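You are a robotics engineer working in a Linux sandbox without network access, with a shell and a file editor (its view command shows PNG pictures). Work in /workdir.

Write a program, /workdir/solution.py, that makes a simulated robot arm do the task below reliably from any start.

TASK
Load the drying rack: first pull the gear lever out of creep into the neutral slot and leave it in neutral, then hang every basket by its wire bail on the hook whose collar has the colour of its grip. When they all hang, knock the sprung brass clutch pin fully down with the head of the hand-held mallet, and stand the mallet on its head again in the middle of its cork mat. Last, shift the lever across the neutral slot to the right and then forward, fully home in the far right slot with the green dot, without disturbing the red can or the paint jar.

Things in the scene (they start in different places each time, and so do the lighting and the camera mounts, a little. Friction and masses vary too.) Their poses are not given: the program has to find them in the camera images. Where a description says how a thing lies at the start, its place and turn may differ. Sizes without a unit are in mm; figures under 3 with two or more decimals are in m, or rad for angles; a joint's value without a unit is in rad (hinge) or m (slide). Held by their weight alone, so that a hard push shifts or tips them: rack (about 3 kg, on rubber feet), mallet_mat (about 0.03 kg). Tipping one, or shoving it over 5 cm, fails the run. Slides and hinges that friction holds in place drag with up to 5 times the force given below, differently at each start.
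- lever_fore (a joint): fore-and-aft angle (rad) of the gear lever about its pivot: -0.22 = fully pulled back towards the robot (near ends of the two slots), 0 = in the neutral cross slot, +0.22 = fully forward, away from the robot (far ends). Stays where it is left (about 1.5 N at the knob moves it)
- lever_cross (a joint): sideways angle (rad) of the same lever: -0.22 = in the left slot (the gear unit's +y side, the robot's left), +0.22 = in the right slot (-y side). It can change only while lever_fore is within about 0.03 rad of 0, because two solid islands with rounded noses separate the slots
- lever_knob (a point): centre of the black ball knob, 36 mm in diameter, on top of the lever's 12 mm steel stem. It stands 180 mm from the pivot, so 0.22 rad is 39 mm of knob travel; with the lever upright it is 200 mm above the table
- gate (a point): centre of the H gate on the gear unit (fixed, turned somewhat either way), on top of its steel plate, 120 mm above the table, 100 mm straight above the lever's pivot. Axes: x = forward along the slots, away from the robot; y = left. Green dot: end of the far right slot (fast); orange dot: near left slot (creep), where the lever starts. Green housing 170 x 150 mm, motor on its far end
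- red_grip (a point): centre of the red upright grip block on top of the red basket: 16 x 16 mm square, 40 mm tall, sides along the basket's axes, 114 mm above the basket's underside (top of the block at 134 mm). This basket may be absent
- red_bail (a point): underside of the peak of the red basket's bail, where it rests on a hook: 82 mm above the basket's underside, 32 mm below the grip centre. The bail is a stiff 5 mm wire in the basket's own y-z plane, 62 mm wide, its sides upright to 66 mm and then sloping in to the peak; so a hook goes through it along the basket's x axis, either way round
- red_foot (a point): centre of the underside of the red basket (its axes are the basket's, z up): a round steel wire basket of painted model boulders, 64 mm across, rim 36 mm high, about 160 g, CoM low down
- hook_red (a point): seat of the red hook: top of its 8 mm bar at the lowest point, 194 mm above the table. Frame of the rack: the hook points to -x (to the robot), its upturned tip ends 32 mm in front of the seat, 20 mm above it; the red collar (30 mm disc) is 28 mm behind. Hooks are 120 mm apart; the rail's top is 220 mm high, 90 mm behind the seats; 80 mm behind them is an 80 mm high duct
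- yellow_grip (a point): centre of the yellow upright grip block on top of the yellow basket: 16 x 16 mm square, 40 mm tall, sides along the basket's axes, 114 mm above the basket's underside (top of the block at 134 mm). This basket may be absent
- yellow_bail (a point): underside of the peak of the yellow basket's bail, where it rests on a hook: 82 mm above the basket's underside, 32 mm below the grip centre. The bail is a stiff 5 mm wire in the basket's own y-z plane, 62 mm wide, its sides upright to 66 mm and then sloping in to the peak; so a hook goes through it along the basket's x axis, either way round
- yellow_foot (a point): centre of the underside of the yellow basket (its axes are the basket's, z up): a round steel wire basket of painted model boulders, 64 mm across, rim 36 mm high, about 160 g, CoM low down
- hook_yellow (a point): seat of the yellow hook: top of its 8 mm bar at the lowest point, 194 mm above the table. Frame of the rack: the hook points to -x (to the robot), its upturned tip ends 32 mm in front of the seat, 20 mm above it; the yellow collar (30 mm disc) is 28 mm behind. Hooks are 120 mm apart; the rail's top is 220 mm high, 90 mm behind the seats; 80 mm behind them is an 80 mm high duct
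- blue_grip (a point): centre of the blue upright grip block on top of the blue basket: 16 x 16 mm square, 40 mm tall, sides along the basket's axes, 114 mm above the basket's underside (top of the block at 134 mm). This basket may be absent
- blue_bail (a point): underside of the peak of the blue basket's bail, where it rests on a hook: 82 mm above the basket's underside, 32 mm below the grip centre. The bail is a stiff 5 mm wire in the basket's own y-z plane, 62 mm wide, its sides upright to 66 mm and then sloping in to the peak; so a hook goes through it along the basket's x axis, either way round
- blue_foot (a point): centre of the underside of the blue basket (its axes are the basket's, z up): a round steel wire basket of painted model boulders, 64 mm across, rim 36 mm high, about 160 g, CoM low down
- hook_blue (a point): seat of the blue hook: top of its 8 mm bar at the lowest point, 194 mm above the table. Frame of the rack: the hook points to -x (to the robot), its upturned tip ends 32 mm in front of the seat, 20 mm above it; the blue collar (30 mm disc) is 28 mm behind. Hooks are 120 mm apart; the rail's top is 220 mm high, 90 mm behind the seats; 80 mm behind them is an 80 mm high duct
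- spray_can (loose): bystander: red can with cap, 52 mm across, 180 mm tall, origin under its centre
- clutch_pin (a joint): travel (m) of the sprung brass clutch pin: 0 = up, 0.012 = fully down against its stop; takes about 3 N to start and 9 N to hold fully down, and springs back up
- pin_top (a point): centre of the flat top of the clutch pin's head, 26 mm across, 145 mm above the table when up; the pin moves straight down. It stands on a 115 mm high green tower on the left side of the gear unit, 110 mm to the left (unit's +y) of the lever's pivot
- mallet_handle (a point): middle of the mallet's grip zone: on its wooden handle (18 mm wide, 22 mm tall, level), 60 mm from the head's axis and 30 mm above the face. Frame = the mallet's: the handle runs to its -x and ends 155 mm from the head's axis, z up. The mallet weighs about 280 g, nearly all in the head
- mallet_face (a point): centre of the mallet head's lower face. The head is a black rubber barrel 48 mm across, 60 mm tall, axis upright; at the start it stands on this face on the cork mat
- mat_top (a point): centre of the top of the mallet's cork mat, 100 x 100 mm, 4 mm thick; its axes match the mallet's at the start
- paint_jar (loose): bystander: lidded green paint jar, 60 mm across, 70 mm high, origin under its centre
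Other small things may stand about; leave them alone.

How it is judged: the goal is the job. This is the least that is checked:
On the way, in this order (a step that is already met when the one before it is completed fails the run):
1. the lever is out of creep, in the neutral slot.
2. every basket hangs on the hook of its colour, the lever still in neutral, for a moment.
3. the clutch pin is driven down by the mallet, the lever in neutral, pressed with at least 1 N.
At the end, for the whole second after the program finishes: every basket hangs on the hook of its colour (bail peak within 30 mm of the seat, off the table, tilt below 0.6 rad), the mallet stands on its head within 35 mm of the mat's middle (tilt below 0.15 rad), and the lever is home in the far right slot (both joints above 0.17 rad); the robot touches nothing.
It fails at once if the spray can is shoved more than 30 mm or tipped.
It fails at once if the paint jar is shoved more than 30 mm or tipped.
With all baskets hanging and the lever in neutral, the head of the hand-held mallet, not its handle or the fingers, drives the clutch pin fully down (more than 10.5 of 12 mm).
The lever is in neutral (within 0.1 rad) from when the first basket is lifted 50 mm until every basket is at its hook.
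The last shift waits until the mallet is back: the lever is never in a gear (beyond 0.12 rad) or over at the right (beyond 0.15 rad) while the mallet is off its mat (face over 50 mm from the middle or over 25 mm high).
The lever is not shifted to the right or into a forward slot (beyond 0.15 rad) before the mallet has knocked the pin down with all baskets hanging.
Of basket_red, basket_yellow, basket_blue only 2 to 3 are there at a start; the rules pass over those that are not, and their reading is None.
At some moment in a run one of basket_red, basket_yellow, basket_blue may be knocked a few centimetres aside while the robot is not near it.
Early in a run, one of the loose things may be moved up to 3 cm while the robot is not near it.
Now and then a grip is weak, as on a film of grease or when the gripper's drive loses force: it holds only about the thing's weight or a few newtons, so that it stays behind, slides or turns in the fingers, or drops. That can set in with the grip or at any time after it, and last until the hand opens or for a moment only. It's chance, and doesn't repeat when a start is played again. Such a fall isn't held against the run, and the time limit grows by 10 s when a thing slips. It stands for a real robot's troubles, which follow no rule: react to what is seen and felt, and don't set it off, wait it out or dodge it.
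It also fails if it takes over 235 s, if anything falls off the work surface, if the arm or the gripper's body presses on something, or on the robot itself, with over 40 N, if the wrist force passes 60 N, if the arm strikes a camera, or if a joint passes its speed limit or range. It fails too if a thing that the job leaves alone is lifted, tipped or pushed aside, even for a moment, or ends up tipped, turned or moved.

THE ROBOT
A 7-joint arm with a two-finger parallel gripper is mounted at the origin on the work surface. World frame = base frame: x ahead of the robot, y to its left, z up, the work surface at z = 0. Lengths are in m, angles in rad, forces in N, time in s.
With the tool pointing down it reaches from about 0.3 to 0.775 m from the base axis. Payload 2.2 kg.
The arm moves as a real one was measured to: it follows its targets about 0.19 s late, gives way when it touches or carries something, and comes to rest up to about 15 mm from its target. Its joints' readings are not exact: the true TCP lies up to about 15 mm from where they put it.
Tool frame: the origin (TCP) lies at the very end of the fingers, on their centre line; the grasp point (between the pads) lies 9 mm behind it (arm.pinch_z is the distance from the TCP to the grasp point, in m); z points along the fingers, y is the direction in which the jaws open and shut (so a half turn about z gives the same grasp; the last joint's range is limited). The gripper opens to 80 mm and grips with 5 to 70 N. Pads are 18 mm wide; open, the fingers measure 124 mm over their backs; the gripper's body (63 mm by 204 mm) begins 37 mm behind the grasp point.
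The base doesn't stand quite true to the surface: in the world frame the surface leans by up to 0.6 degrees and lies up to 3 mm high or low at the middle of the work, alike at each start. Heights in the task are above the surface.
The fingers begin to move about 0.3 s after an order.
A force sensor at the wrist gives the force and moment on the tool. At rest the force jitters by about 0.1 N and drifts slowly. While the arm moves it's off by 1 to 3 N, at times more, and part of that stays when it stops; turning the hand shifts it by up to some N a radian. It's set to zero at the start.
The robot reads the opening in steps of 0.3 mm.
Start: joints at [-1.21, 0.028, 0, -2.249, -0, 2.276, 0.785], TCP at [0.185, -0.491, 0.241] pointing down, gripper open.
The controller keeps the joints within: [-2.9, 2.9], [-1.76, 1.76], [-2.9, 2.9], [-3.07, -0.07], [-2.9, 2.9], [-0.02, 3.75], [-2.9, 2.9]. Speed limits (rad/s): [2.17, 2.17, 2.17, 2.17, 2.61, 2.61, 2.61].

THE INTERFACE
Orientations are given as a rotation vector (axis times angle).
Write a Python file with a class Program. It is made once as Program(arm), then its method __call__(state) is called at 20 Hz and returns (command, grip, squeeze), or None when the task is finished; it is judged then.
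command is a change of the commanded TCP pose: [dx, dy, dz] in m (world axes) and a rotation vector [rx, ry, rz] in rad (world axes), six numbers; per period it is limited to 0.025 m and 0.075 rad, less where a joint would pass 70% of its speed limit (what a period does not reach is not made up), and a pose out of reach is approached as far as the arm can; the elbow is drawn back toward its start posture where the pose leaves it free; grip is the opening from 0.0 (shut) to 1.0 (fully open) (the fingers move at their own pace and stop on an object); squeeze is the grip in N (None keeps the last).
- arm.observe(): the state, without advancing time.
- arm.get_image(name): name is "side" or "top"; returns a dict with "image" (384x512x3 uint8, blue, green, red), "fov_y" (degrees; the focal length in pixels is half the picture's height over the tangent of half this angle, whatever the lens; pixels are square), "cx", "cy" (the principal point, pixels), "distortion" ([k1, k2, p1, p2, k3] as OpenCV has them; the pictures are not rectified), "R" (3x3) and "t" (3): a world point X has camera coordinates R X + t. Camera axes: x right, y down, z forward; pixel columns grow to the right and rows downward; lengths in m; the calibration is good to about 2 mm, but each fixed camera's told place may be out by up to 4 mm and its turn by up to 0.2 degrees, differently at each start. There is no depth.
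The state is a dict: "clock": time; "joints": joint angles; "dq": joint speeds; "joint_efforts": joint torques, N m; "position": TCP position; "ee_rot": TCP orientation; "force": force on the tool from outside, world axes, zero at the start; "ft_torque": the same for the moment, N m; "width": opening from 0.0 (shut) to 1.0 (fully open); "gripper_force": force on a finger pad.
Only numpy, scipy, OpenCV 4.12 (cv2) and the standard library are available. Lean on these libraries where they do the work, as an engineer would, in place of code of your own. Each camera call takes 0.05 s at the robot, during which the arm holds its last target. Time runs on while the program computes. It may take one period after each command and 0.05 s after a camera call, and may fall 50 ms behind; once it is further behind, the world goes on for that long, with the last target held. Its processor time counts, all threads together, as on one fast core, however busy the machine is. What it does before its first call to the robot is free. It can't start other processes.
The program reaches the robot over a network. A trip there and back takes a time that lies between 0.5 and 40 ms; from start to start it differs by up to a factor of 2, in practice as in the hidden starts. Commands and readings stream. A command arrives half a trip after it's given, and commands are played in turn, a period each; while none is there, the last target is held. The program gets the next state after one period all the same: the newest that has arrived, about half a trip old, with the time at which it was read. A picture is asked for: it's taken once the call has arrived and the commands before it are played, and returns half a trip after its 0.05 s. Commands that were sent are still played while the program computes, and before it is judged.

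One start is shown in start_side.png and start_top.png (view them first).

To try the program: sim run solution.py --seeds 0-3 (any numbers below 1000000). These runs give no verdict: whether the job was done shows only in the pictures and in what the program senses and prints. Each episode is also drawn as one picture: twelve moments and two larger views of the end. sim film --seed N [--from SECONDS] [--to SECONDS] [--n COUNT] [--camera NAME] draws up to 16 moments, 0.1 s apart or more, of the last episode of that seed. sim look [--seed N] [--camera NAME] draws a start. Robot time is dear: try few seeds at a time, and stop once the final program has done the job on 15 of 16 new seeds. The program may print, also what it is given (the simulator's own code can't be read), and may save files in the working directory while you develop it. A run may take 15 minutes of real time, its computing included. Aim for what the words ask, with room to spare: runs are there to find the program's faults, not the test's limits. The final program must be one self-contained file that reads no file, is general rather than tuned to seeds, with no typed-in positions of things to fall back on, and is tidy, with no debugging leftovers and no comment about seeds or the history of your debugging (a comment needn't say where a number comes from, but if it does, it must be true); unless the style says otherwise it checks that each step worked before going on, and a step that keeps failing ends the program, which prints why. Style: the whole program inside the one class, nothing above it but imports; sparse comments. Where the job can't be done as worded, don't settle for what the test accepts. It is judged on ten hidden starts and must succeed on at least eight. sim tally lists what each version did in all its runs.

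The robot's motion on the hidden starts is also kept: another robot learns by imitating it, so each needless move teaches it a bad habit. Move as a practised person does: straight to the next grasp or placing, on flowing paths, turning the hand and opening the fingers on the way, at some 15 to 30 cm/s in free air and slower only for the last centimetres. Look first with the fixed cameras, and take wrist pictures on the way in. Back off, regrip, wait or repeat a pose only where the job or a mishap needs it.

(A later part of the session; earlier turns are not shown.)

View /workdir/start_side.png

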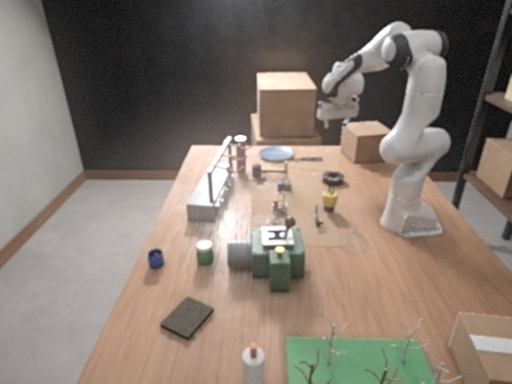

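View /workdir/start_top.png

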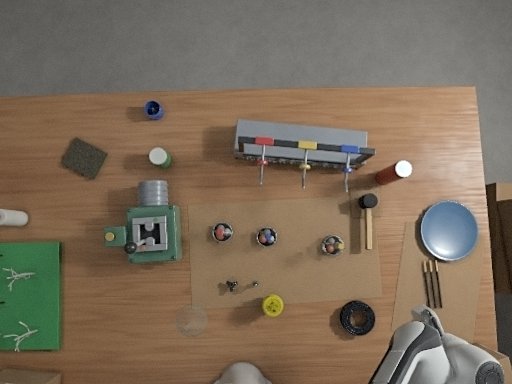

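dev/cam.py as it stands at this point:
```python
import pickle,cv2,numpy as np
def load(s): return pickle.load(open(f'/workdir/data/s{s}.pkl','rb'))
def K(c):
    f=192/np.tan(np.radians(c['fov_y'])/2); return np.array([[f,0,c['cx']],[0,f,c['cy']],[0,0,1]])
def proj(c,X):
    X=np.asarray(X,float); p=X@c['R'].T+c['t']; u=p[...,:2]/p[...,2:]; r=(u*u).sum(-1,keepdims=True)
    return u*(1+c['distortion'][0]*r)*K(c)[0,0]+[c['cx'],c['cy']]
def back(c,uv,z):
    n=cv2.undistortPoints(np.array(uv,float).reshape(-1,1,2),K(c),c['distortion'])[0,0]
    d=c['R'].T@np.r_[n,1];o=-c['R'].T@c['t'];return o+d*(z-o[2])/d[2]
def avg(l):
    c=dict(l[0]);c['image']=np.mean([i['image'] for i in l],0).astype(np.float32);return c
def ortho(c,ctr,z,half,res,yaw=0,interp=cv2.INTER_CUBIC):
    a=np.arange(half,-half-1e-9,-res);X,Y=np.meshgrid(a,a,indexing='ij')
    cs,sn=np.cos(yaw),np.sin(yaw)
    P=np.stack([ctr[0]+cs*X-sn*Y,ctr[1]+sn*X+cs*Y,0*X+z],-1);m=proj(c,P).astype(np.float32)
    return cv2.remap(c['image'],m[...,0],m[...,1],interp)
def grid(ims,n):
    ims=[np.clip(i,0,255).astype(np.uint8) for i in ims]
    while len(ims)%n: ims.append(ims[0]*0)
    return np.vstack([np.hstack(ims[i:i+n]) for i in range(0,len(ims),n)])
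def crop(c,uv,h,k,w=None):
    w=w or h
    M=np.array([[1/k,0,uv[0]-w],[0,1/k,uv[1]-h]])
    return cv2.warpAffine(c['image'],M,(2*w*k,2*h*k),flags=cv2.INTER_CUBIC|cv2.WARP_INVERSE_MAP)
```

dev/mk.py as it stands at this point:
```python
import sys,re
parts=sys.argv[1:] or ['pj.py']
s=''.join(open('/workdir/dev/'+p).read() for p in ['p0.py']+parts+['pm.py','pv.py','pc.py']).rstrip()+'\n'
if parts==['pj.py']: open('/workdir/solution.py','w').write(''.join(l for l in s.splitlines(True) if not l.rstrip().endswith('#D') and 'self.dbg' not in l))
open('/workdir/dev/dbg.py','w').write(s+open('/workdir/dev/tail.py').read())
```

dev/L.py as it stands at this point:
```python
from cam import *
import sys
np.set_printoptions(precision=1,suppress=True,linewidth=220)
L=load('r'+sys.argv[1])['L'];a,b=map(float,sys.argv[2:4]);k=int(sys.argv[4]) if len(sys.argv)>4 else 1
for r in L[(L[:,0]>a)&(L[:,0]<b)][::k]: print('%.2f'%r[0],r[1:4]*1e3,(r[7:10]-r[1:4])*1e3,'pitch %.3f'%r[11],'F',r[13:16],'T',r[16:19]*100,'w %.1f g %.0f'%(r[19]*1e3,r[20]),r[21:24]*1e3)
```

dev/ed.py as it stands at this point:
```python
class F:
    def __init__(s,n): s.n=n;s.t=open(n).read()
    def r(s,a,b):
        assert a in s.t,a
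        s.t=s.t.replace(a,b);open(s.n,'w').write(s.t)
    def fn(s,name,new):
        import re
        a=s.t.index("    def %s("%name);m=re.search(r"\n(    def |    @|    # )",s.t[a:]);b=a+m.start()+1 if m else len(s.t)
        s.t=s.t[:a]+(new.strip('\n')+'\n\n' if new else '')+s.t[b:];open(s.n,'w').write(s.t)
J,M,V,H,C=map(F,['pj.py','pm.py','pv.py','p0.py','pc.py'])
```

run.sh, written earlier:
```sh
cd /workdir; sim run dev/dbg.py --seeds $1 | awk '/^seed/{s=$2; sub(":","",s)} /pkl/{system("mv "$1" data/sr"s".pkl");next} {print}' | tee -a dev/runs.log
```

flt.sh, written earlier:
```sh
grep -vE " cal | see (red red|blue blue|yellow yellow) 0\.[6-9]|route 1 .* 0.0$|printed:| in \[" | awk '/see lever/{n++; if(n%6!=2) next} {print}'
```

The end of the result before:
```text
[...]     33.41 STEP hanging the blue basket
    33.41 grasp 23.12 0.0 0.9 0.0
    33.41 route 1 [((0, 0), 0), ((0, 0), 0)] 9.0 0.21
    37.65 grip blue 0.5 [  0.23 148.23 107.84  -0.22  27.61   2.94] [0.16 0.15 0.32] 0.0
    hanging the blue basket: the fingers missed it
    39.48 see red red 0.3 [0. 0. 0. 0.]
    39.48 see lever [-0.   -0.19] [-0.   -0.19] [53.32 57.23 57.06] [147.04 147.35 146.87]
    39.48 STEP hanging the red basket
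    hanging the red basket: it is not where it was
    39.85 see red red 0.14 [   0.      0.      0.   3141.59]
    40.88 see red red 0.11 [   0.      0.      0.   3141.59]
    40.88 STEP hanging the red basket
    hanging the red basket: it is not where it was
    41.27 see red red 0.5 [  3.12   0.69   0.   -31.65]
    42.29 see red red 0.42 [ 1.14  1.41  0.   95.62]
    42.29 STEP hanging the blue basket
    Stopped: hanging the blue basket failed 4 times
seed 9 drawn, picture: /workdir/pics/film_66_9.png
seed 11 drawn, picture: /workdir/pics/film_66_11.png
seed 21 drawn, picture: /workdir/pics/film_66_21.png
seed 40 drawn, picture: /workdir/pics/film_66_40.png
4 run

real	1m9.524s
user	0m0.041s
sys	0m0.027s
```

```bash
cd /workdir/dev; python3 - <<'E'
from cam import *
np.set_printoptions(precision=2,suppress=True,linewidth=220)
for s,a,b in((21,8,11.5),(21,15,19),(40,8,12),(9,9.5,13.5)):
  L=load('r%d'%s)['L'];print(s)
  for r in L[(L[:,0]>a)&(L[:,0]<b)][::5]: print('%.2f'%r[0],r[1:7],r[7:13]-r[1:7],r[27:])
E
```

View /workdir/pics/film_66_40.png

```text
21
8.01 [ 0.55  0.29  0.22 -0.19 -0.23  0.  ] [ 0.02  0.05  0.02 -0.04  0.17  0.  ] [ 0.44  0.4   0.09 -1.76 -0.12  2.2   1.6 ]
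8.26 [ 0.53  0.24  0.2  -0.16 -0.39  0.  ] [ 0.04  0.05  0.02 -0.03  0.18 -0.  ] [ 0.46  0.3   0.03 -1.99 -0.26  2.45  1.64]
8.51 [ 0.51  0.19  0.18 -0.12 -0.55  0.  ] [ 0.04  0.05  0.02 -0.03  0.17 -0.02] [ 0.48  0.2  -0.06 -2.24 -0.55  2.71  1.81]
8.76 [ 0.49  0.15  0.16 -0.09 -0.71  0.  ] [ 0.03  0.05  0.02 -0.03  0.2  -0.03] [ 0.49  0.14 -0.18 -2.39 -0.98  2.88  2.13]
9.01 [ 0.49  0.14  0.15 -0.08 -0.75  0.  ] [ 0.01  0.04  0.03 -0.01  0.15 -0.03] [ 0.51  0.12 -0.25 -2.43 -1.44  2.94  2.51]
9.34 [ 0.52  0.14  0.12 -0.08 -0.75  0.  ] [-0.02  0.03  0.04 -0.01  0.09 -0.02] [ 0.48  0.12 -0.24 -2.43 -1.77  2.94  2.82]
9.59 [ 0.52  0.14  0.12 -0.08 -0.75  0.  ] [-0.03  0.03  0.04  0.    0.1  -0.02] [ 0.17  0.14  0.07 -2.43 -1.84  2.92  2.85]
9.84 [ 0.52  0.14  0.12 -0.08 -0.75  0.  ] [-0.02  0.02  0.03  0.02  0.09 -0.04] [-0.21  0.19  0.44 -2.42 -1.91  2.85  2.86]
10.09 [ 0.52  0.14  0.12 -0.08 -0.75  0.  ] [-0.01  0.01  0.01  0.01  0.09 -0.03] [-0.48  0.29  0.68 -2.38 -2.    2.79  2.87]
10.34 [ 0.52  0.14  0.12 -0.08 -0.75  0.  ] [-0.    0.01  0.01 -0.02  0.1   0.02] [-0.55  0.36  0.73 -2.35 -2.03  2.78  2.87]
10.59 [ 0.52  0.14  0.12 -0.08 -0.75  0.  ] [-0.    0.01  0.01 -0.01  0.09  0.02] [-0.55  0.36  0.75 -2.35 -2.03  2.77  2.87]
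10.93 [ 0.52  0.14  0.12 -0.08 -0.75  0.  ] [-0.    0.01  0.01 -0.    0.09  0.  ] [-0.55  0.36  0.75 -2.35 -2.03  2.76  2.86]
11.18 [ 0.52  0.14  0.12 -0.08 -0.75  0.  ] [ 0.    0.01  0.01 -0.    0.09  0.  ] [-0.55  0.36  0.75 -2.35 -2.03  2.75  2.86]
11.43 [ 0.52  0.14  0.12 -0.08 -0.75  0.  ] [ 0.    0.01  0.01  0.    0.09 -0.  ] [-0.55  0.36  0.75 -2.35 -2.03  2.75  2.86]
21
15.01 [ 0.54  0.07  0.25 -0.16 -0.66  0.  ] [ 0.    0.02 -0.01  0.    0.07 -0.01] [-0.18 -0.    0.26 -2.46 -1.01  2.97  1.96]
15.26 [ 0.5   0.08  0.26 -0.16 -0.66  0.  ] [ 0.04  0.01 -0.02  0.    0.07 -0.01] [-0.17 -0.01  0.24 -2.47 -0.98  2.97  1.93]
15.59 [ 0.47  0.08  0.26 -0.15 -0.68  0.  ] [ 0.03  0.03 -0.    0.    0.09  0.  ] [-0.1  -0.15  0.23 -2.6  -0.85  2.97  1.85]
15.84 [ 0.46  0.04  0.23 -0.1  -0.74  0.  ] [ 0.01  0.06  0.03 -0.03  0.14 -0.01] [-0.09 -0.24  0.23 -2.69 -0.85  2.98  1.85]
16.09 [ 0.46 -0.01  0.19 -0.04 -0.82  0.  ] [ 0.    0.09  0.05 -0.07  0.16 -0.03] [-0.35 -0.25  0.36 -2.72 -1.2   3.13  2.09]
16.34 [ 0.46 -0.06  0.16  0.02 -0.89  0.  ] [-0.    0.12  0.07 -0.1   0.2  -0.04] [-0.51 -0.24  0.46 -2.67 -1.64  3.17  2.49]
16.68 [ 0.47 -0.07  0.14  0.03 -0.9   0.  ] [-0.01  0.12  0.09 -0.11  0.2  -0.  ] [-0.28 -0.18  0.21 -2.61 -1.99  3.16  2.78]
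16.93 [ 0.49 -0.06  0.12  0.03 -0.9   0.  ] [-0.04  0.11  0.11 -0.11  0.19  0.01] [ 0.05 -0.16 -0.12 -2.59 -2.07  3.13  2.83]
17.18 [ 0.5  -0.06  0.12  0.03 -0.9   0.  ] [-0.03  0.12  0.1  -0.11  0.19  0.02] [ 0.43 -0.13 -0.49 -2.56 -2.11  3.09  2.85]
17.43 [ 0.5  -0.06  0.12  0.03 -0.9   0.  ] [-0.02  0.12  0.1  -0.1   0.19  0.01] [ 0.64 -0.09 -0.7  -2.53 -2.11  3.09  2.85]
17.68 [ 0.5  -0.06  0.12  0.03 -0.9   0.  ] [-0.    0.12  0.1  -0.09  0.18 -0.01] [ 0.81 -0.05 -0.86 -2.48 -2.11  3.09  2.86]
17.93 [ 0.5  -0.06  0.12  0.03 -0.9   0.  ] [-0.    0.12  0.1  -0.09  0.18 -0.01] [ 0.93 -0.04 -0.97 -2.47 -2.11  3.09  2.86]
18.18 [ 0.5  -0.06  0.12  0.03 -0.9   0.  ] [-0.    0.12  0.09 -0.09  0.19 -0.01] [ 1.   -0.04 -1.05 -2.47 -2.11  3.09  2.86]
18.51 [ 0.5  -0.06  0.12  0.03 -0.9   0.  ] [-0.    0.12  0.09 -0.09  0.19 -0.01] [ 1.07 -0.04 -1.12 -2.47 -2.11  3.09  2.86]
18.76 [ 0.5  -0.06  0.12  0.03 -0.9   0.  ] [-0.    0.12  0.09 -0.09  0.19 -0.01] [ 1.14 -0.04 -1.19 -2.47 -2.11  3.09  2.86]
40
8.03 [ 0.41  0.34  0.31  0.05 -0.07  0.  ] [ 0.    0.03 -0.   -0.02  0.06  0.  ] [ 0.52  0.03  0.21 -2.06 -0.04  2.11  1.5 ]
8.28 [ 0.41  0.29  0.29  0.13 -0.21  0.  ] [-0.    0.05  0.02 -0.09  0.16  0.01] [ 0.53 -0.03  0.17 -2.13 -0.05  2.16  1.47]
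8.53 [ 0.42  0.25  0.26  0.2  -0.36  0.  ] [-0.    0.06  0.02 -0.1   0.17  0.01] [ 0.52 -0.09  0.11 -2.32 -0.14  2.4   1.4 ]
8.87 [ 0.43  0.2   0.24  0.27 -0.5   0.  ] [-0.    0.05  0.02 -0.09  0.16  0.01] [ 0.46 -0.17  0.06 -2.55 -0.26  2.71  1.33]
9.12 [ 0.44  0.15  0.21  0.34 -0.64  0.  ] [-0.01  0.05  0.03 -0.09  0.15  0.01] [ 0.35 -0.18  0.03 -2.69 -0.42  3.01  1.3 ]
9.37 [ 0.45  0.11  0.18  0.42 -0.79  0.  ] [-0.01  0.06  0.04 -0.1   0.2  -0.01] [ 0.04 -0.15  0.2  -2.78 -0.6   3.25  1.31]
9.69 [ 0.46  0.07  0.16  0.47 -0.89  0.  ] [-0.02  0.06  0.05 -0.09  0.19 -0.01] [-0.37 -0.07  0.54 -2.85 -0.44  3.52  1.04]
9.94 [ 0.47  0.08  0.14  0.47 -0.9   0.  ] [-0.03  0.03  0.05 -0.06  0.15 -0.01] [-0.49  0.07  0.57 -2.87 -0.38  3.69  0.83]
10.19 [ 0.49  0.09  0.12  0.47 -0.9   0.  ] [-0.05  0.01  0.04 -0.02  0.17 -0.03] [-0.76  0.21  0.87 -2.87 -0.16  3.71  0.54]
10.44 [ 0.49  0.09  0.12  0.47 -0.9   0.  ] [-0.02  0.01  0.04 -0.02  0.14  0.  ] [-0.86  0.38  0.98 -2.79 -0.03  3.72  0.32]
10.69 [ 0.49  0.09  0.12  0.47 -0.9   0.  ] [-0.01  0.01  0.03 -0.04  0.12  0.04] [-0.86  0.47  0.96 -2.74 -0.03  3.72  0.25]
10.94 [ 0.49  0.09  0.12  0.47 -0.9   0.  ] [-0.    0.01  0.02 -0.05  0.12  0.05] [-0.85  0.53  0.93 -2.71 -0.03  3.73  0.21]
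11.19 [ 0.49  0.09  0.12  0.47 -0.9   0.  ] [-0.    0.01  0.02 -0.04  0.12  0.05] [-0.84  0.53  0.93 -2.71 -0.03  3.73  0.21]
11.44 [ 0.49  0.09  0.12  0.47 -0.9   0.  ] [-0.    0.01  0.02 -0.04  0.12  0.05] [-0.84  0.53  0.93 -2.71 -0.03  3.73  0.21]
11.77 [ 0.49  0.09  0.12  0.47 -0.9   0.  ] [-0.    0.01  0.02 -0.04  0.12  0.05] [-0.84  0.53  0.93 -2.71 -0.03  3.73  0.21]
9
9.53 [ 0.46  0.07  0.2   0.12 -0.51  0.  ] [0.01 0.06 0.01 0.01 0.12 0.01] [ 0.33 -0.1  -0.08 -2.66 -0.3   2.96  1.16]
9.78 [ 0.45  0.01  0.19  0.09 -0.62  0.  ] [0.01 0.06 0.01 0.03 0.12 0.  ] [ 0.14 -0.12 -0.07 -2.79 -0.45  3.19  1.16]
10.10 [ 0.44 -0.05  0.18  0.06 -0.73  0.  ] [0.   0.06 0.02 0.02 0.11 0.  ] [-0.21 -0.1   0.07 -2.9  -0.48  3.45  1.05]
10.35 [ 0.44 -0.11  0.17  0.03 -0.83  0.  ] [ 0.    0.07  0.02  0.03  0.12 -0.  ] [-0.32 -0.03  0.03 -2.93 -0.49  3.64  0.94]
10.60 [ 0.43 -0.15  0.16  0.01 -0.9   0.  ] [-0.    0.08  0.02  0.04  0.17 -0.01] [-0.61  0.04  0.24 -2.93 -0.5   3.72  0.87]
10.85 [ 0.46 -0.16  0.15  0.01 -0.9   0.  ] [-0.03  0.08  0.02  0.05  0.18 -0.01] [-0.99  0.08  0.6  -2.93 -0.47  3.72  0.79]
11.18 [ 0.5  -0.16  0.13  0.01 -0.9   0.  ] [-0.05  0.06  0.03  0.06  0.16 -0.05] [-1.31  0.23  0.95 -2.89 -0.21  3.72  0.49]
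11.43 [ 0.51 -0.16  0.12  0.01 -0.9   0.  ] [-0.03  0.04  0.03  0.05  0.13 -0.02] [-1.32  0.42  0.98 -2.77 -0.03  3.72  0.24]
11.68 [ 0.51 -0.16  0.12  0.01 -0.9   0.  ] [-0.    0.04  0.02  0.02  0.09  0.01] [-1.22  0.52  0.91 -2.69 -0.02  3.75  0.21]
11.93 [ 0.51 -0.16  0.12  0.01 -0.9   0.  ] [ 0.01  0.04  0.03  0.04  0.08 -0.02] [-1.18  0.52  0.86 -2.65 -0.02  3.75  0.21]
12.18 [ 0.51 -0.16  0.12  0.01 -0.9   0.  ] [ 0.01  0.03  0.03  0.04  0.08 -0.03] [-1.17  0.52  0.85 -2.64 -0.02  3.75  0.21]
12.43 [ 0.51 -0.16  0.12  0.01 -0.9   0.  ] [ 0.01  0.03  0.03  0.02  0.08 -0.02] [-1.18  0.52  0.86 -2.64 -0.02  3.75  0.21]
12.76 [ 0.51 -0.16  0.12  0.01 -0.9   0.  ] [ 0.    0.03  0.03  0.01  0.08 -0.01] [-1.21  0.53  0.88 -2.66 -0.02  3.75  0.21]
13.01 [ 0.51 -0.16  0.12  0.01 -0.9   0.  ] [ 0.    0.03  0.02  0.01  0.08 -0.  ] [-1.21  0.53  0.88 -2.66 -0.02  3.75  0.21]
13.26 [ 0.51 -0.16  0.12  0.01 -0.9   0.  ] [ 0.    0.03  0.02  0.    0.08 -0.  ] [-1.22  0.53  0.88 -2.66 -0.02  3.75  0.21]
```

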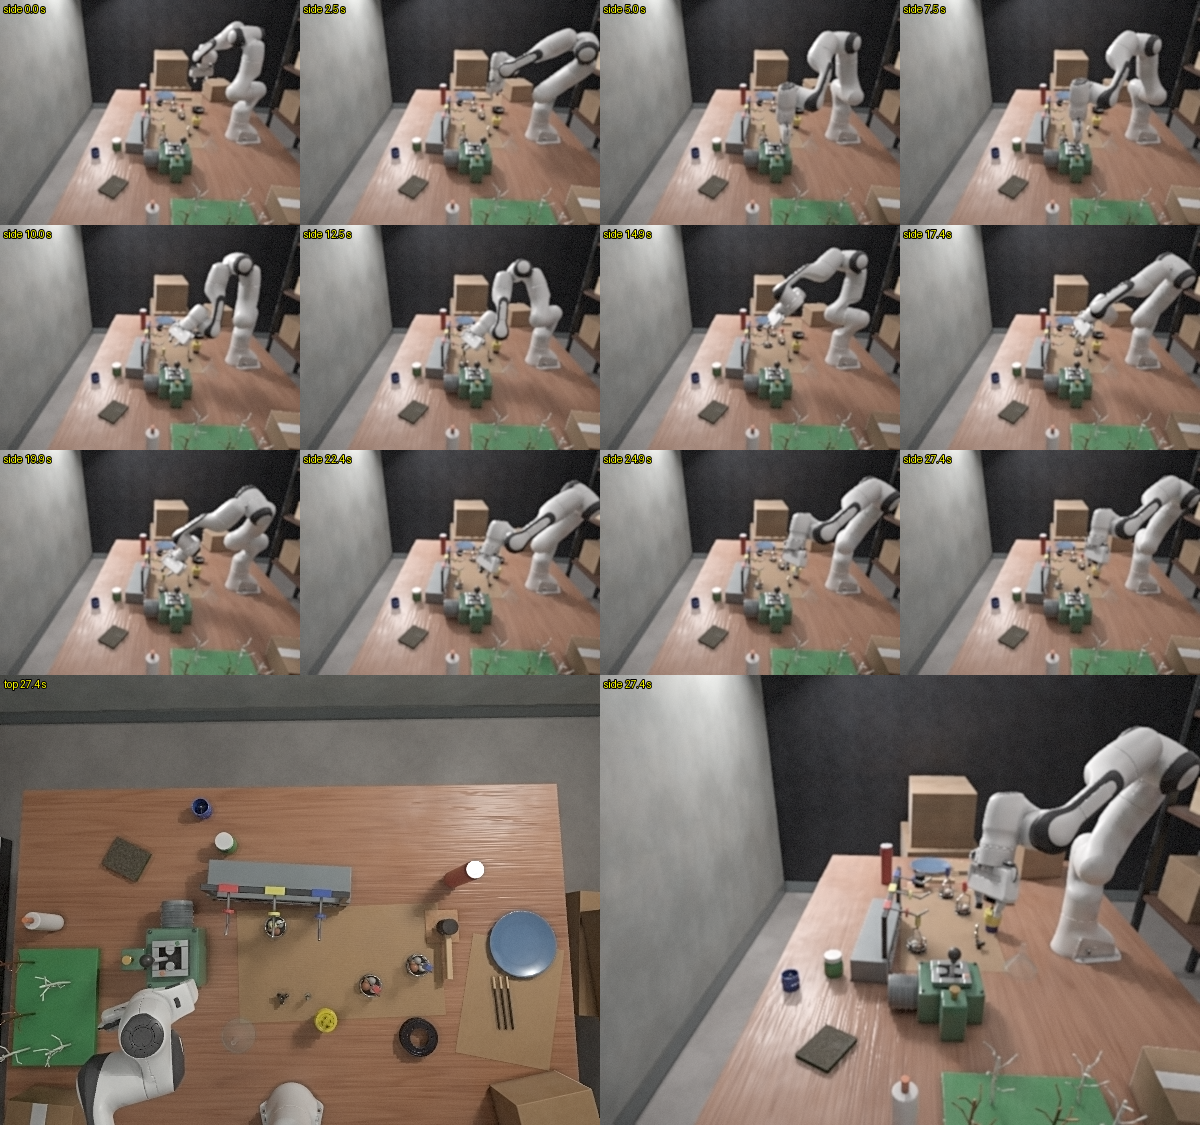

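```bash
cd /workdir/dev; export OMP_NUM_THREADS=1; cat > pt.py <<'E'
    def _job(self):
        cam=self._picture();self.eye=cam["eye"];self.rack,_=self._find_rack(cam);self.opening=.05
        P=lambda u,y,h: np.r_[self._at(self.rack,(-.032-u,.12+y,.21-h)),self.rack[3],0,0]
        yield from self._follow([P(.1,0,-.05)-[0,.1,0,0,0,0],P(.07,0,0)])
        for y,h in [(0,.05),(0,.07),(0,.09),(0,.105),(.035,.1),(.035,.075),(.07,.075),(.07,.1),(.095,.075)]:
            yield from self._follow([P(.055,y,h)])
            yield from self._settle()
            self._calibrate(self._picture(),self.arm.observe());f0=self.force[0]
            yield from self._follow([P(0,y,h)],speed=.025,until=lambda:self.force[0]-f0<-1.5)
            self.log("touch",y,h,(self._within(self.rack,self.pose[:3])-(-.032,.12,.21))*1e3,self.force)
            self.trim*=0
            yield from self._follow([P(.055,y,h)])
E
for s in 9 11 21 40 2; do cp ../data/sr$s.pkl ../data/sik$s.pkl; done
python3 mk.py pt.py; bash run.sh 27 | grep -v " cal "; python3 mk.py
cat > ik.py <<'E'
from cam import *
from dbg import Program,Rotation
from scipy.optimize import least_squares
P=Program(None);P.base=np.eye(4)
Q0=np.array([-1.21,.028,0,-2.249,0,2.276,.785]);VM=np.array([2.17]*4+[2.61]*3)*.7*.05
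LO=np.array([-2.9,-1.76,-2.9,-3.07,-2.9,-.02,-2.9])+.03;HI=np.array([2.9,1.76,2.9,-.07,2.9,3.75,2.9])-.03
def jac(q):
    F=np.array(P._frames(q));z=F[1:8,:3,2];return F[-1],np.r_[np.cross(z,F[-1,:3,3]-F[1:8,:3,3]).T,z.T]
if __name__=='__main__':
  A=[];b=[]
  for s in('p12','p17','ik2','ik9','ik40'):
    D=load(s);Q=np.array([l[0]['joints'] for l in D['log']]) if 'log' in D else D['L'][:,27:]
    for q,q2 in zip(Q[::4],Q[4::4]):
        m=(q+q2)/2
        if np.any(m>HI-.1) or np.any(m<LO+.1): continue
        n=np.linalg.svd(jac(m)[1])[2][-1];A.append(n*(Q0-m));b.append(n@(q2-q)/.2)
  A=np.array(A);b=np.array(b);k=np.linalg.lstsq(A,b,rcond=None)[0];print(k,b.std(),(A@k-b).std())
  print(load('ik2')['L'][::40,27:])
E
python3 ik.py
```

```text
seed 27: ran (40.28 s)
  peaks (forces smoothed over 0.04 s; joint_speed as a share of its limit): {'wrist_N': 7.08, 'joint_speed': 0.23}
  printed:
    6.86 touch 0 0.05 [ -4.27  -0.09 -50.74] [-2.49  0.5   0.36]
    11.09 touch 0 0.07 [ -4.15   0.02 -69.85] [-0.19  0.87  0.05]
    15.12 touch 0 0.09 [ -9.09   0.4  -89.86] [-2.54  0.59  1.45]
    19.26 touch 0 0.1 [ -11.71    1.44 -103.96] [-1.85  1.6  -0.3 ]
    22.55 touch 0.04 0.1 [ -13.33   34.94 -100.39] [-2.11  0.61  0.48]
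    26.28 touch 0.04 0.07 [ -4.25  34.75 -74.75] [-0.54  0.81 -0.19]
    30.67 touch 0.07 0.07 [ -7.83  70.16 -74.79] [-2.    0.59  0.97]
    34.66 touch 0.07 0.1 [ -9.73  70.42 -99.96] [-3.73  0.92  0.77]
    38.34 touch 0.1 0.07 [ -4.25  94.94 -74.78] [-0.3   0.91  0.11]
seed 27 drawn, picture: /workdir/pics/film_67_27.png
1 run
[-0.02  0.25  0.48  2.6   0.37  0.34  0.  ] 0.18822306080187606 0.11006843393800463
[[-1.21  0.03  0.   -2.25 -0.    2.28  0.79]
 [-0.61 -0.83  0.34 -2.93  0.28  2.12  0.93]
 [ 0.02  0.04  0.8  -2.29 -0.07  2.33  1.73]
 [ 0.41  0.18  0.36 -2.21 -0.13  2.4   1.72]
 [ 0.38 -0.08 -0.03 -2.51 -0.03  2.41  1.  ]
 [ 0.15  0.08 -0.13 -2.59 -0.01  2.68  0.48]
 [-0.    0.19 -0.12 -1.98 -0.01  2.18  0.72]
 [-0.06  0.33 -0.06 -1.85 -0.01  2.19  0.73]
 [-0.39  0.02 -0.21 -2.66 -0.03  2.68  0.05]
 [-0.36 -0.09  0.06 -2.56 -0.02  2.49  0.4 ]
 [-0.06  0.29  0.14 -1.86 -0.08  2.16  0.97]
 [ 0.01  0.2   0.07 -2.01 -0.06  2.21  0.97]
 [-0.52  0.39  0.26 -2.28  0.68  3.07 -0.25]
 [-0.57  0.01  0.25 -2.36  0.28  2.82  0.26]
 [-0.46  0.25  0.15 -2.14  0.17  2.83  0.37]
 [-0.68  0.26 -0.08 -2.2   0.04  2.51  0.1 ]
 [-0.73  0.57 -0.06 -2.08  0.02  2.66  0.08]
 [-0.4  -0.37  0.23 -2.8   0.09  2.43  0.69]
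 [ 0.27  0.05  0.79 -2.31 -0.09  2.37  2.2 ]
 [ 0.64  0.33  0.32 -2.05 -0.2   2.37  2.18]
 [ 0.46 -0.36 -0.19 -2.87 -0.13  2.49  1.41]
 [-0.27  0.34 -0.51 -2.17  0.22  2.48 -0.04]
 [-0.58  0.59 -0.2  -2.07  0.2   2.65 -0.04]
 [-0.34 -0.29  0.11 -2.71 -0.    2.44  0.61]
 [ 0.19 -0.1   0.5  -2.35  0.04  2.29  1.51]
 [ 0.5   0.16  0.26 -2.22 -0.09  2.38  1.68]
 [ 0.53  0.12  0.09 -2.26 -0.04  2.36  1.49]]
```

View /workdir/pics/film_67_27.png

```bash
cd /workdir/dev; python3 - <<'E'
from cam import *
from dbg import Program
P=Program(None)
for t,n,c in load('r27')['pics']:
    c['image']=c['image'].astype(np.float32)
    try: print(t,P._find_rack(c)[0]*1e3)
    except Exception as e: print(e)
E
python3 L.py 27 5.5 8 3;python3 L.py 27 18.3 19.8 2
```

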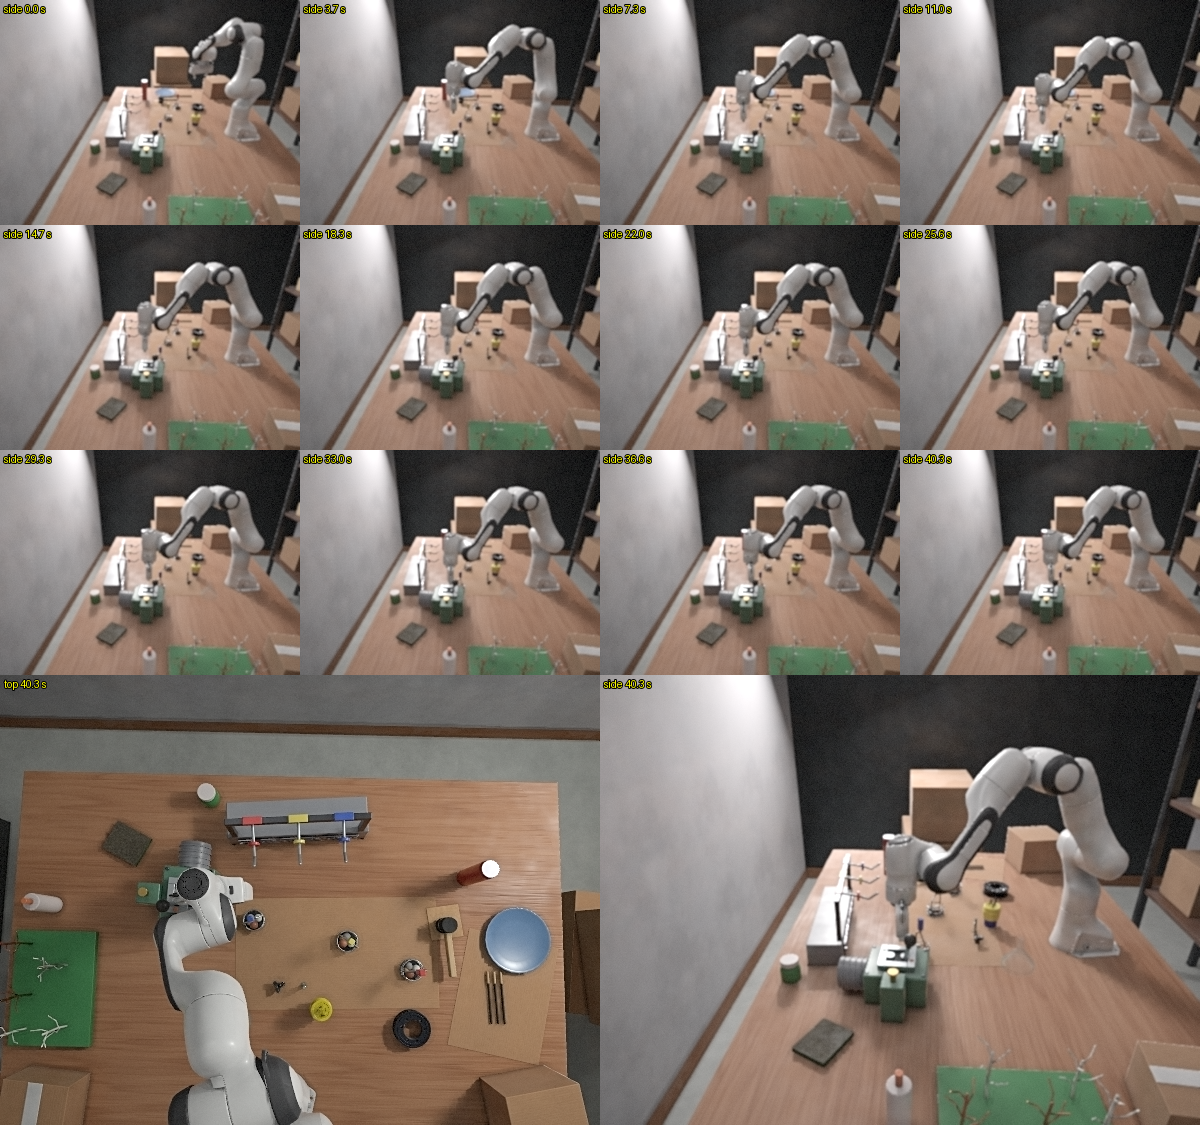

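```text
0.0 [675.53 -18.1    0.    71.54]
4.4167 [689.13 -33.71   0.    70.2 ]
8.6583 [689.13 -33.71   0.    70.09]
12.8917 [689.11 -33.72   0.    70.27]
17.075 [689.12 -33.72   0.    70.26]
20.4583 [689.14 -33.72   0.    70.11]
23.85 [689.13 -33.73   0.    70.14]
28.3833 [689.13 -33.73   0.    70.49]
32.4167 [689.11 -33.72   0.    70.35]
35.9083 [689.14 -33.75   0.    70.48]
5.51 [604.6  97.1 160. ] [-8.6 -1.7  3.3] pitch -0.013 F [-0.5  0.3 -0. ] T [5.5 2.6 0.3] w 50.0 g 0 [ 2.7  3.  -1.3]
5.66 [608.3  97.4 160. ] [-7.2 -0.5  1.7] pitch -0.016 F [0.3 0.8 0.2] T [6.  3.1 0.4] w 50.0 g 0 [ 2.7  3.2 -2. ]
5.81 [612.1  97.7 160. ] [-6.4  0.5 -0.9] pitch -0.017 F [-0.4  0.5  0.2] T [6.6 2.8 0.5] w 50.0 g 0 [ 2.5  2.9 -2. ]
5.96 [615.8  97.9 160. ] [-6.4  0.2 -2.1] pitch -0.014 F [-0.1  0.8 -0.1] T [6.5 2.7 0.2] w 50.0 g 0 [ 2.1  2.7 -1.4]
6.11 [619.6  98.2 160. ] [-6.8 -0.6 -1. ] pitch -0.009 F [-0.4  0.4  0.1] T [ 4.9  3.1 -0.3] w 50.0 g 0 [ 1.9  2.6 -1. ]
6.26 [623.4  98.5 160. ] [-6.9 -0.8  0.8] pitch -0.007 F [-0.3  0.2  0.2] T [4.8 3.  0.2] w 50.0 g 0 [ 1.7  2.7 -1.1]
6.41 [627.1  98.7 160. ] [-7.2 -0.5  1.3] pitch -0.006 F [-0.6  0.8 -0. ] T [6.4 2.8 0.2] w 50.0 g 0 [ 1.6  2.7 -1.5]
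6.56 [630.9  99.  160. ] [-7.5 -0.2  0.4] pitch -0.005 F [-0.6  0.9  0. ] T [5.9 3.1 0.6] w 50.0 g 0 [ 1.5  2.6 -1.7]
6.71 [633.9  99.2 160. ] [-6.9 -0.2 -0.6] pitch -0.003 F [-0.8  0.8 -0.2] T [5.2 2.2 1. ] w 50.0 g 0 [ 1.6  2.5 -1.6]
6.86 [633.7  99.2 160. ] [-2.9 -0.3 -0.7] pitch -0.002 F [-3.9  0.4  0.8] T [ 1.8 53.2 -5.1] w 50.0 g 0 [0.  0.  0.1]
7.01 [619.   98.2 160. ] [11.5  0.3 -1.6] pitch 0.006 F [-4.   0.7 -0.9] T [ 7.1 56.2 -4.4] w 50.0 g 0 [0.7 0.2 0.5]
7.16 [595.3  96.5 160. ] [34.7  1.4 -2.1] pitch 0.007 F [-0.2  0.8  0.5] T [ 6.2 -1.3  0.2] w 50.0 g 0 [1.4 0.5 1. ]
7.31 [582.   95.5 160. ] [41.2  2.1 -3.8] pitch 0.008 F [0.5 0.8 0.4] T [ 7.7 -7.2  0.6] w 50.0 g 0 [0.9 0.6 1.6]
7.46 [580.2  95.4 158.6] [26.8  1.7 -3.6] pitch 0.008 F [-0.5  0.8  0.3] T [7.6 0.6 1.5] w 50.0 g 0 [-0.6  0.6  2.3]
7.61 [580.2  95.4 146.4] [11.8  0.6 10.6] pitch 0.009 F [-0.2  0.7  0.2] T [6.6 4.7 0. ] w 50.0 g 0 [-2.7  0.5  3.3]
7.76 [580.2  95.4 140. ] [ 3.9 -0.4 17.4] pitch 0.004 F [-0.7  0.8  0.5] T [6.6 2.1 0.1] w 50.0 g 0 [-4.2  0.5  3.4]
7.91 [580.2  95.4 140. ] [-1.5 -1.3  9.9] pitch -0.001 F [-0.2  0.7 -0.1] T [6.  2.6 1.1] w 50.0 g 0 [-4.3  0.7  3. ]
18.31 [608.3  97.4 105. ] [-7.   0.1 -0.7] pitch -0.011 F [-0.3  0.7 -0.1] T [ 6.   2.8 -0.1] w 50.0 g 0 [ 2.   2.2 -2.2]
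18.41 [610.8  97.6 105. ] [-7.1  0.   0. ] pitch -0.008 F [-0.3  0.5  0.2] T [5.5 2.9 0.3] w 50.0 g 0 [ 1.9  2.1 -2.2]
18.51 [613.3  97.8 105. ] [-7.1  0.   0.5] pitch -0.007 F [0.  0.6 0.3] T [5.2 2.2 1. ] w 50.0 g 0 [ 1.8  2.  -2.3]
18.61 [615.8  97.9 105. ] [-7.1  0.1  0.7] pitch -0.006 F [ 0.3  0.7 -0. ] T [6.2 2.  0.9] w 50.0 g 0 [ 1.7  1.8 -2.4]
18.71 [618.4  98.1 105. ] [-7.2  0.1  0.4] pitch -0.006 F [-0.5  0.8  0.1] T [5.6 1.4 1.2] w 50.0 g 0 [ 1.7  1.7 -2.5]
18.81 [620.9  98.3 105. ] [-7.4  0.1 -0.1] pitch -0.005 F [-0.4  0.7 -0.3] T [ 5.5  2.3 -0.2] w 50.0 g 0 [ 1.7  1.6 -2.5]
18.91 [623.4  98.5 105. ] [-7.5  0.  -0.5] pitch -0.004 F [-0.5  0.7  0.2] T [6.  3.5 0.8] w 50.0 g 0 [ 1.7  1.5 -2.4]
19.01 [625.9  98.7 105. ] [-7.6  0.  -0.5] pitch -0.003 F [-0.8  0.8  0.1] T [5.8 3.9 0. ] w 50.0 g 0 [ 1.7  1.4 -2.3]
19.11 [628.4  98.8 105. ] [-7.5  0.  -0.4] pitch -0.003 F [-0.2  0.8  0.3] T [ 6.1  2.6 -0.1] w 50.0 g 0 [ 1.7  1.3 -2.3]
19.21 [630.9  99.  105. ] [-8.   0.4  0.4] pitch -0.002 F [-1.4  1.6  0.1] T [18.1 14.5  0.6] w 50.0 g 0 [ 1.7  1.1 -2.3]
19.31 [626.8  98.7 105. ] [-3.4  1.5  1.3] pitch 0.001 F [-7.8  3.7  3.7] T [31.1 70.2 -1.4] w 50.0 g 0 [ 0.4 -0.3 -0.2]
19.41 [614.8  97.9 105. ] [8.7 2.9 1.4] pitch 0.004 F [-7.4  2.5  0.9] T [20.2 76.5 -4.7] w 50.0 g 0 [ 1.2 -0.6 -0.5]
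19.51 [598.8  96.7 105. ] [24.5  4.7  1.1] pitch 0.004 F [-3.2  3.3  0.2] T [31.8 28.5  2.2] w 50.0 g 0 [ 2.3 -1.1 -0.7]
19.61 [587.7  95.9 105. ] [34.6  4.8  0.2] pitch 0.006 F [-0.1  1.5  0.7] T [13.6 -4.4  1. ] w 50.0 g 0 [ 2.8 -1.5 -0.8]
19.71 [581.4  95.5 105. ] [36.5  2.6 -2.8] pitch 0.008 F [0.2 1.1 0.3] T [ 6.2 -6.9  0.1] w 50.0 g 0 [ 2.4 -1.7 -0.6]
```

```bash
cd /workdir/dev; export OMP_NUM_THREADS=1; python3 - <<'E'
from ed import *
H.r('''((0, 0, .055), (.024, .102, .018), .01), ((0, 0, .11), (.033, .104, .04), .015),
            ((0, 0, .19), (.048, .048, .09), .048), ((-.08''','''((0, 0, .064), (.02, .103, .027), .008), ((0, 0, .105), (.026, .104, .015), .012),
            ((0, -.045, .13), (.034, .045, .02), 0), ((0, 0, .195), (.046, .046, .085), .046),
            ((-.08''')
E
python3 mk.py; cat > t7.py <<'E'
from cam import *
from dbg import Program
class A:
    def get_image(s,n): return s.d[n][0]
out={}
for s in range(48):
    P=Program(A());P.arm.d=load(s);P.clock=0;P.log=lambda *a:0;P._survey();out[s]={k:getattr(P,k) for k in 'rack hooks gear lever can mallet mat baskets eye'.split()}
    print(s,len(P.baskets),end='; ')
pickle.dump(out,open('scenes.pkl','wb'))
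E
python3 t7.py; cat > t8.py <<'E'
from ik import *
S=pickle.load(open('scenes.pkl','rb'));print()
for s,d in S.items():
    P.__dict__.update(d)
    for c,b in P.baskets.items():
        B=P._obstacles(c);rel=P._wrap(b[3]-P.rack[3],np.pi);side=-np.sign(rel)*np.pi/2
        def g(dy,lean): return max(P._clearance([P._holding(b+(0,0,0,dy),np.array([-.002,0,h,0,-lean,0])) for h in(.108,.116,.124)],B))*1e3
        if g(0,0)>10: continue
        ls=(0,.15,.3,.45,.6)
        print(s,c[0],'r %.2f bear %.2f rack %.2f rel %.2f'%(np.hypot(*b[:2]),np.arctan2(b[1],b[0]),P.rack[3],rel),(P._within(P.rack,b[:3])[:2]*1e3).round(),*[np.round([g(dy,l) for l in ls]) for dy in(0,side,-rel)])
E
python3 t8.py
```

```text
0 3; 1 3; 2 3; 3 2; 4 2; 5 3; 6 3; 7 3; 8 3; 9 2; 10 3; 11 2; 12 2; 13 2; 14 2; 15 2; 16 2; 17 3; 18 3; 19 3; 20 2; 21 2; 22 3; 23 2; 24 3; 25 3; 26 2; 27 3; 28 2; 29 3; 30 2; 31 3; 32 2; 33 2; 34 2; 35 2; 36 3; 37 3; 38 2; 39 3; 40 3; 41 2; 42 3; 43 3; 44 3; 45 2; 46 2; 47 3; 
0 b r 0.61 bear -0.31 rack 0.05 rel -0.62 [ -26. -103.] [ -8.  -1.  -8. -14. -17.] [-16. -13.  -8.   1.  -0.] [-10.  -7.   1.  14.  26.]
0 r r 0.52 bear -0.07 rack 0.05 rel -1.11 [-78.  49.] [  5.  -5. -12. -12.  -6.] [-0. 11. 24. 38. 40.] [22. 28. 22. 17. 12.]
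2 b r 0.60 bear -0.30 rack -0.07 rel 0.13 [ -49. -110.] [-2.  8. 21. 34. 31.] [-11.  -0.  12.   9. -19.] [-1.  9. 22. 35. 32.]
3 y r 0.53 bear 0.06 rack 0.08 rel 0.36 [-16.  57.] [-16. -16. -13. -10.   3.] [-10.  -8. -15. -16. -17.] [-13.  -8.  -7.   5.  19.]
4 b r 0.54 bear -0.05 rack -0.07 rel 0.28 [ 1. 86.] [-15. -17. -18. -18. -12.] [-17. -21. -19. -17. -10.] [-13. -16. -12.  -7.   6.]
4 y r 0.47 bear -0.35 rack -0.07 rel 0.79 [-87. -52.] [-8. -8. -3. 10. 24.] [-8. -4.  8. 21. 35.] [31. 45. 59. 73. 79.]
5 b r 0.59 bear -0.14 rack 0.06 rel -0.48 [ -15. -114.] [-12.  -8.  -5. -10. -10.] [-16. -12.  -7.   6.   7.] [-14.  -9.  -7.   4.  16.]
6 b r 0.50 bear 0.23 rack 0.11 rel -0.36 [ -4. 203.] [-8. -3.  9. 22. 36.] [-21. -14. -10. -16. -31.] [-13. -13. -10.  -5.  10.]
7 b r 0.60 bear -0.32 rack 0.01 rel -0.44 [ -68. -141.] [ 1. 14. 28. 38. 41.] [ 9. 23. 37. 50. 57.] [12. 26. 40. 52. 55.]
8 r r 0.44 bear -0.32 rack -0.02 rel -0.47 [-79. -50.] [-0. 11. 18. 12.  6.] [  3.  -7. -13. -13.  -4.] [24. 25. 25. 26. 27.]
8 b r 0.43 bear -0.10 rack -0.02 rel -0.66 [-77.  47.] [-10.  -8.  -2.  11.  25.] [-16.  -8.  -3.  10.  22.] [22. 24. 24. 24. 24.]
9 r r 0.54 bear -0.30 rack -0.14 rel 0.30 [  2. -40.] [-15. -17. -16. -17. -12.] [-17. -19. -20. -18. -17.] [-13. -16. -12.  -8.   4.]
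9 b r 0.47 bear 0.16 rack -0.14 rel 0.61 [-79. 183.] [-8. -3.  8. 21. 35.] [40. 57. 74. 89. 94.] [23. 37. 51. 65. 77.]
11 y r 0.50 bear -0.21 rack -0.40 rel 0.64 [-46.  59.] [-13. -14.  -9.  -2.   8.] [-15. -16. -16. -14.  -2.] [-4.  6. 19. 26. 20.]
15 r r 0.52 bear -0.15 rack -0.27 rel 0.81 [-40.  20.] [-14.  -8.  -3.  10.   7.] [ -0.   2.  -7. -15. -17.] [-8.  2. 13. 26. 39.]
21 r r 0.54 bear 0.26 rack -0.16 rel 0.08 [-34. 182.] [-8. -6.  4. 17. 31.] [  5.   7.  10.  -5. -31.] [-8. -3.  8. 22. 34.]
21 b r 0.50 bear -0.13 rack -0.16 rel 0.18 [-26. -21.] [-8. -9. -9. -0. 14.] [-15. -18. -17.  -6.   1.] [-10.  -7.   2.  15.  26.]
23 y r 0.53 bear -0.12 rack -0.17 rel 0.25 [-33.  40.] [-11.  -7.  -1.  12.  26.] [  5.   9.  -5. -16. -19.] [-8. -4.  8. 21. 35.]
26 b r 0.57 bear 0.14 rack 0.23 rel 0.34 [-37. 115.] [-8.  1.  4.  4. 12.] [-16.  -7.   2.  14.   4.] [-8. -0. 11. 23. 37.]
29 r r 0.58 bear -0.08 rack -0.16 rel 0.83 [-83.  62.] [-11.  -9.  -5.   8.  19.] [-11.  -7.   4.  17.  31.] [27. 41. 55. 68. 58.]
30 r r 0.58 bear -0.33 rack -0.07 rel 0.37 [-84. -44.] [ 0. 13. 26. 40. 54.] [-13. -15. -12.  -3.   7.] [28. 42. 56. 70. 82.]
30 b r 0.57 bear 0.01 rack -0.07 rel 0.38 [-72. 152.] [ 2. 16. 29. 43. 57.] [18. 32. 46. 56. 44.] [16. 30. 44. 57. 71.]
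31 y r 0.55 bear -0.02 rack 0.10 rel -0.57 [-54.  70.] [-11.  -7.  -2.  11.  24.] [ -6.  -9. -16. -17.  -8.] [ 0. 13. 27. 40. 52.]
39 y r 0.55 bear -0.00 rack 0.04 rel 0.47 [-87.  51.] [ 3. 17. 30. 44. 58.] [  2.  -9. -11. -11.  -0.] [31. 45. 59. 66. 63.]
40 y r 0.50 bear 0.17 rack -0.06 rel 0.55 [-28.  51.] [-13. -16. -11.  -7.   7.] [-10. -17. -17. -18. -17.] [-8. -7.  3. 16. 30.]
41 y r 0.55 bear -0.36 rack -0.16 rel -0.80 [-41. -48.] [-14. -17. -11.  -7.   8.] [-14. -12. -17. -15.  -5.] [-8.  3. 14. 26. 20.]
44 b r 0.51 bear -0.08 rack 0.08 rel 0.25 [-68. -50.] [-1.  9. 22. 34. 37.] [ -4.  -9. -16. -16. -11.] [12. 26. 35. 31. 28.]
46 b r 0.51 bear -0.07 rack 0.11 rel 0.22 [-24.  48.] [-15. -10.  -7.   4.  18.] [ -3.   0.  -8. -15. -19.] [-11.  -7.  -0.  13.  27.]
```

```bash
cd /workdir/dev; export OMP_NUM_THREADS=1; cat > pt.py <<'E'
    def _job(self):
        self._survey()
        yield from self._follow([np.array([.4,.25,.28,0,0,0])]);self._look();self._digest()
        for c,skew,lean in zip(sorted(self.baskets,key=lambda c:-self.baskets[c][1]),(.35,.5,.62),(0,.3,0)):
            b=self.baskets[c];g=np.r_[b[:2],.118,self._wrap(b[3])-skew*np.sign(self._wrap(b[3])),-lean,0];self.opening=.05
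            yield from self._follow([self._moved(g,(0,0,.1)),g])
            try: yield from self._grip(c,.016,45)
            except self.Mishap: pass
            W=[]
            for i in range(12): yield;W.append(self.width*1e3)
            yield from self._follow([self._moved(g,(0,0,.02))])
            for i in range(12): yield;W.append(self.width*1e3)
            self.log(skew,np.array(W[::2]))
            yield from self._follow([g]);yield from self._settle()
            yield from self._release(.05,[])
            yield from self._follow([self._moved(g,(0,0,.1))])
E
python3 mk.py pj.py pt.py; bash run.sh 10,47 | bash flt.sh; python3 mk.py
cat > ik2.py <<'E'
from ik import *
def sim(L,k,lam):
    q=L[0,27:].copy();out=[]
    R=P._attitude(L[:,1:7])*Rotation.from_rotvec([np.pi,0,0]);p=L[:,1:4]+R.apply((0,0,.0088))
    for i in range(1,len(L)):
        T,J=jac(q);e=np.r_[p[i]-p[i-1],(R[i]*R[i-1].inv()).as_rotvec()]
        Ji=J.T@np.linalg.inv(J@J.T+lam*np.eye(6));n=np.linalg.svd(J)[2][-1]
        d=Ji@e+n*(n@(k*(Q0-q)))*.05;d/=max(1,(abs(d)/VM).max());q=np.clip(q+d,LO,HI);out.append(q)
    return np.array(out)
D=[(lambda L:L[L[:,0]<t])(load('ik%d'%s)['L']) for s,t in((2,45),(21,9.3),(40,10),(9,10.4),(11,17))]
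def res(x): return np.concatenate([(sim(L,x,1e-6)[:-4]-L[5:,27:]).ravel() for L in D])
for k in(.2,.4,.6,1): print(k,res(np.ones(7)*k).std())
r=least_squares(res,np.ones(7)*.4,max_nfev=8,diff_step=1e-2);print(r.x,r.fun.std())
for L in D[1:]: print(sim(L,r.x,1e-6)[-5],L[-1,27:])
E
python3 ik2.py
```

```text
seed 10: ran (26.07 s, 0.47 s of it while the program computed)
  peaks (forces smoothed over 0.04 s; joint_speed as a share of its limit): {'wrist_N': 3.26, 'joint_speed': 0.41}
    0.00 scene [-0.2 -0.2] {'yellow': array([-0.1 , -0.23]), 'red': array([-0.16, -0.1 ]), 'blue': array([-0.24,  0.09])}
    6.39 see lever [-0.2 -0.2] [-0.2 -0.2] [50.92 54.73 56.54] [155.8  155.28 157.13]
    6.79 grip blue 18.35 [-0.54  0.44  1.45 -2.29 -0.47  0.02] [-0.15 -0.44  0.57] 44.99
    8.34 0.35 [18.35 18.35 18.35 18.35 18.35 18.35 18.35 18.35 18.35 18.35 18.35 18.35]
    13.20 grip red 19.36 [ 1.34 -0.49  1.38  9.85  2.63 -3.99] [-0.48 -0.27  0.96] 44.99
    14.75 0.5 [19.36 19.36 19.36 19.36 19.36 19.36 15.84 15.84 15.84 15.84 15.59 15.59]
    20.26 grip yellow 0.5 [ 1.02 -0.15  0.27 -1.94  2.37  1.36] [ 0.05 -0.34  0.08] 0.0
    21.81 0.62 [0.5 0.5 0.5 0.5 0.5 0.5 0.5 0.5 0.5 0.5 0.5 0.5]
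seed 47: ran (26.39 s, 0.45 s of it while the program computed)
  peaks (forces smoothed over 0.04 s; joint_speed as a share of its limit): {'wrist_N': 2.9, 'joint_speed': 0.41}
    0.00 scene [-0.19 -0.22] {'red': array([-0.08, -0.19]), 'yellow': array([-0.2 ,  0.08]), 'blue': array([-0.19, -0.13])}
    6.37 see lever [-0.19 -0.22] [-0.2  -0.22] [34.13 38.21 38.76] [90.19 91.6  92.28]
    6.77 grip yellow 18.35 [ 1.08 -0.48  1.38 -2.78  1.17 -0.79] [0.55 0.33 0.25] 45.0
    8.32 0.35 [18.35 18.35 18.35 18.35 18.35 18.35 18.35 18.35 18.35 18.35 18.35 18.35]
    14.12 grip blue 19.36 [-0.72  0.1  -0.18  0.29  2.92  1.26] [0.34 0.63 0.26] 44.99
    15.67 0.5 [19.36 19.36 19.36 19.36 19.36 19.36 19.36 19.36 19.36 19.36 19.36 19.36]
    20.73 grip red 20.11 [ 1.02 -0.29  1.99 -2.07  2.8   2.95] [0.56 0.3  0.58] 44.98
    22.28 0.62 [19.86 19.86 19.86 19.86 19.86 19.86 19.86 19.86 19.86 19.86 19.86 19.86]
seed 10 drawn, picture: /workdir/pics/film_69_10.png
seed 47 drawn, picture: /workdir/pics/film_69_47.png
2 run
0.2 0.339863116634146
0.4 0.34437934010606064
0.6 0.33834849818418616
1 0.33415172248918573
[ 0.02  1.55  0.76  7.15 -0.17 -5.9  -0.09] 0.07245670682197558
[ 0.49  0.11 -0.23 -2.47 -1.77  2.95  2.86] [ 0.5   0.12 -0.27 -2.43 -1.75  2.94  2.79]
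[-0.57  0.05  0.72 -2.97 -0.23  3.72  0.76] [-0.53  0.09  0.62 -2.87 -0.36  3.7   0.79]
[-0.87 -0.17  0.75 -2.93 -0.65  3.47  1.28] [-0.32 -0.03  0.03 -2.93 -0.49  3.64  0.94]
[ 1.27 -0.56 -1.57 -2.85  0.7   3.56 -0.5 ] [ 1.25 -0.61 -1.49 -2.73  0.85  3.51 -0.71]
```

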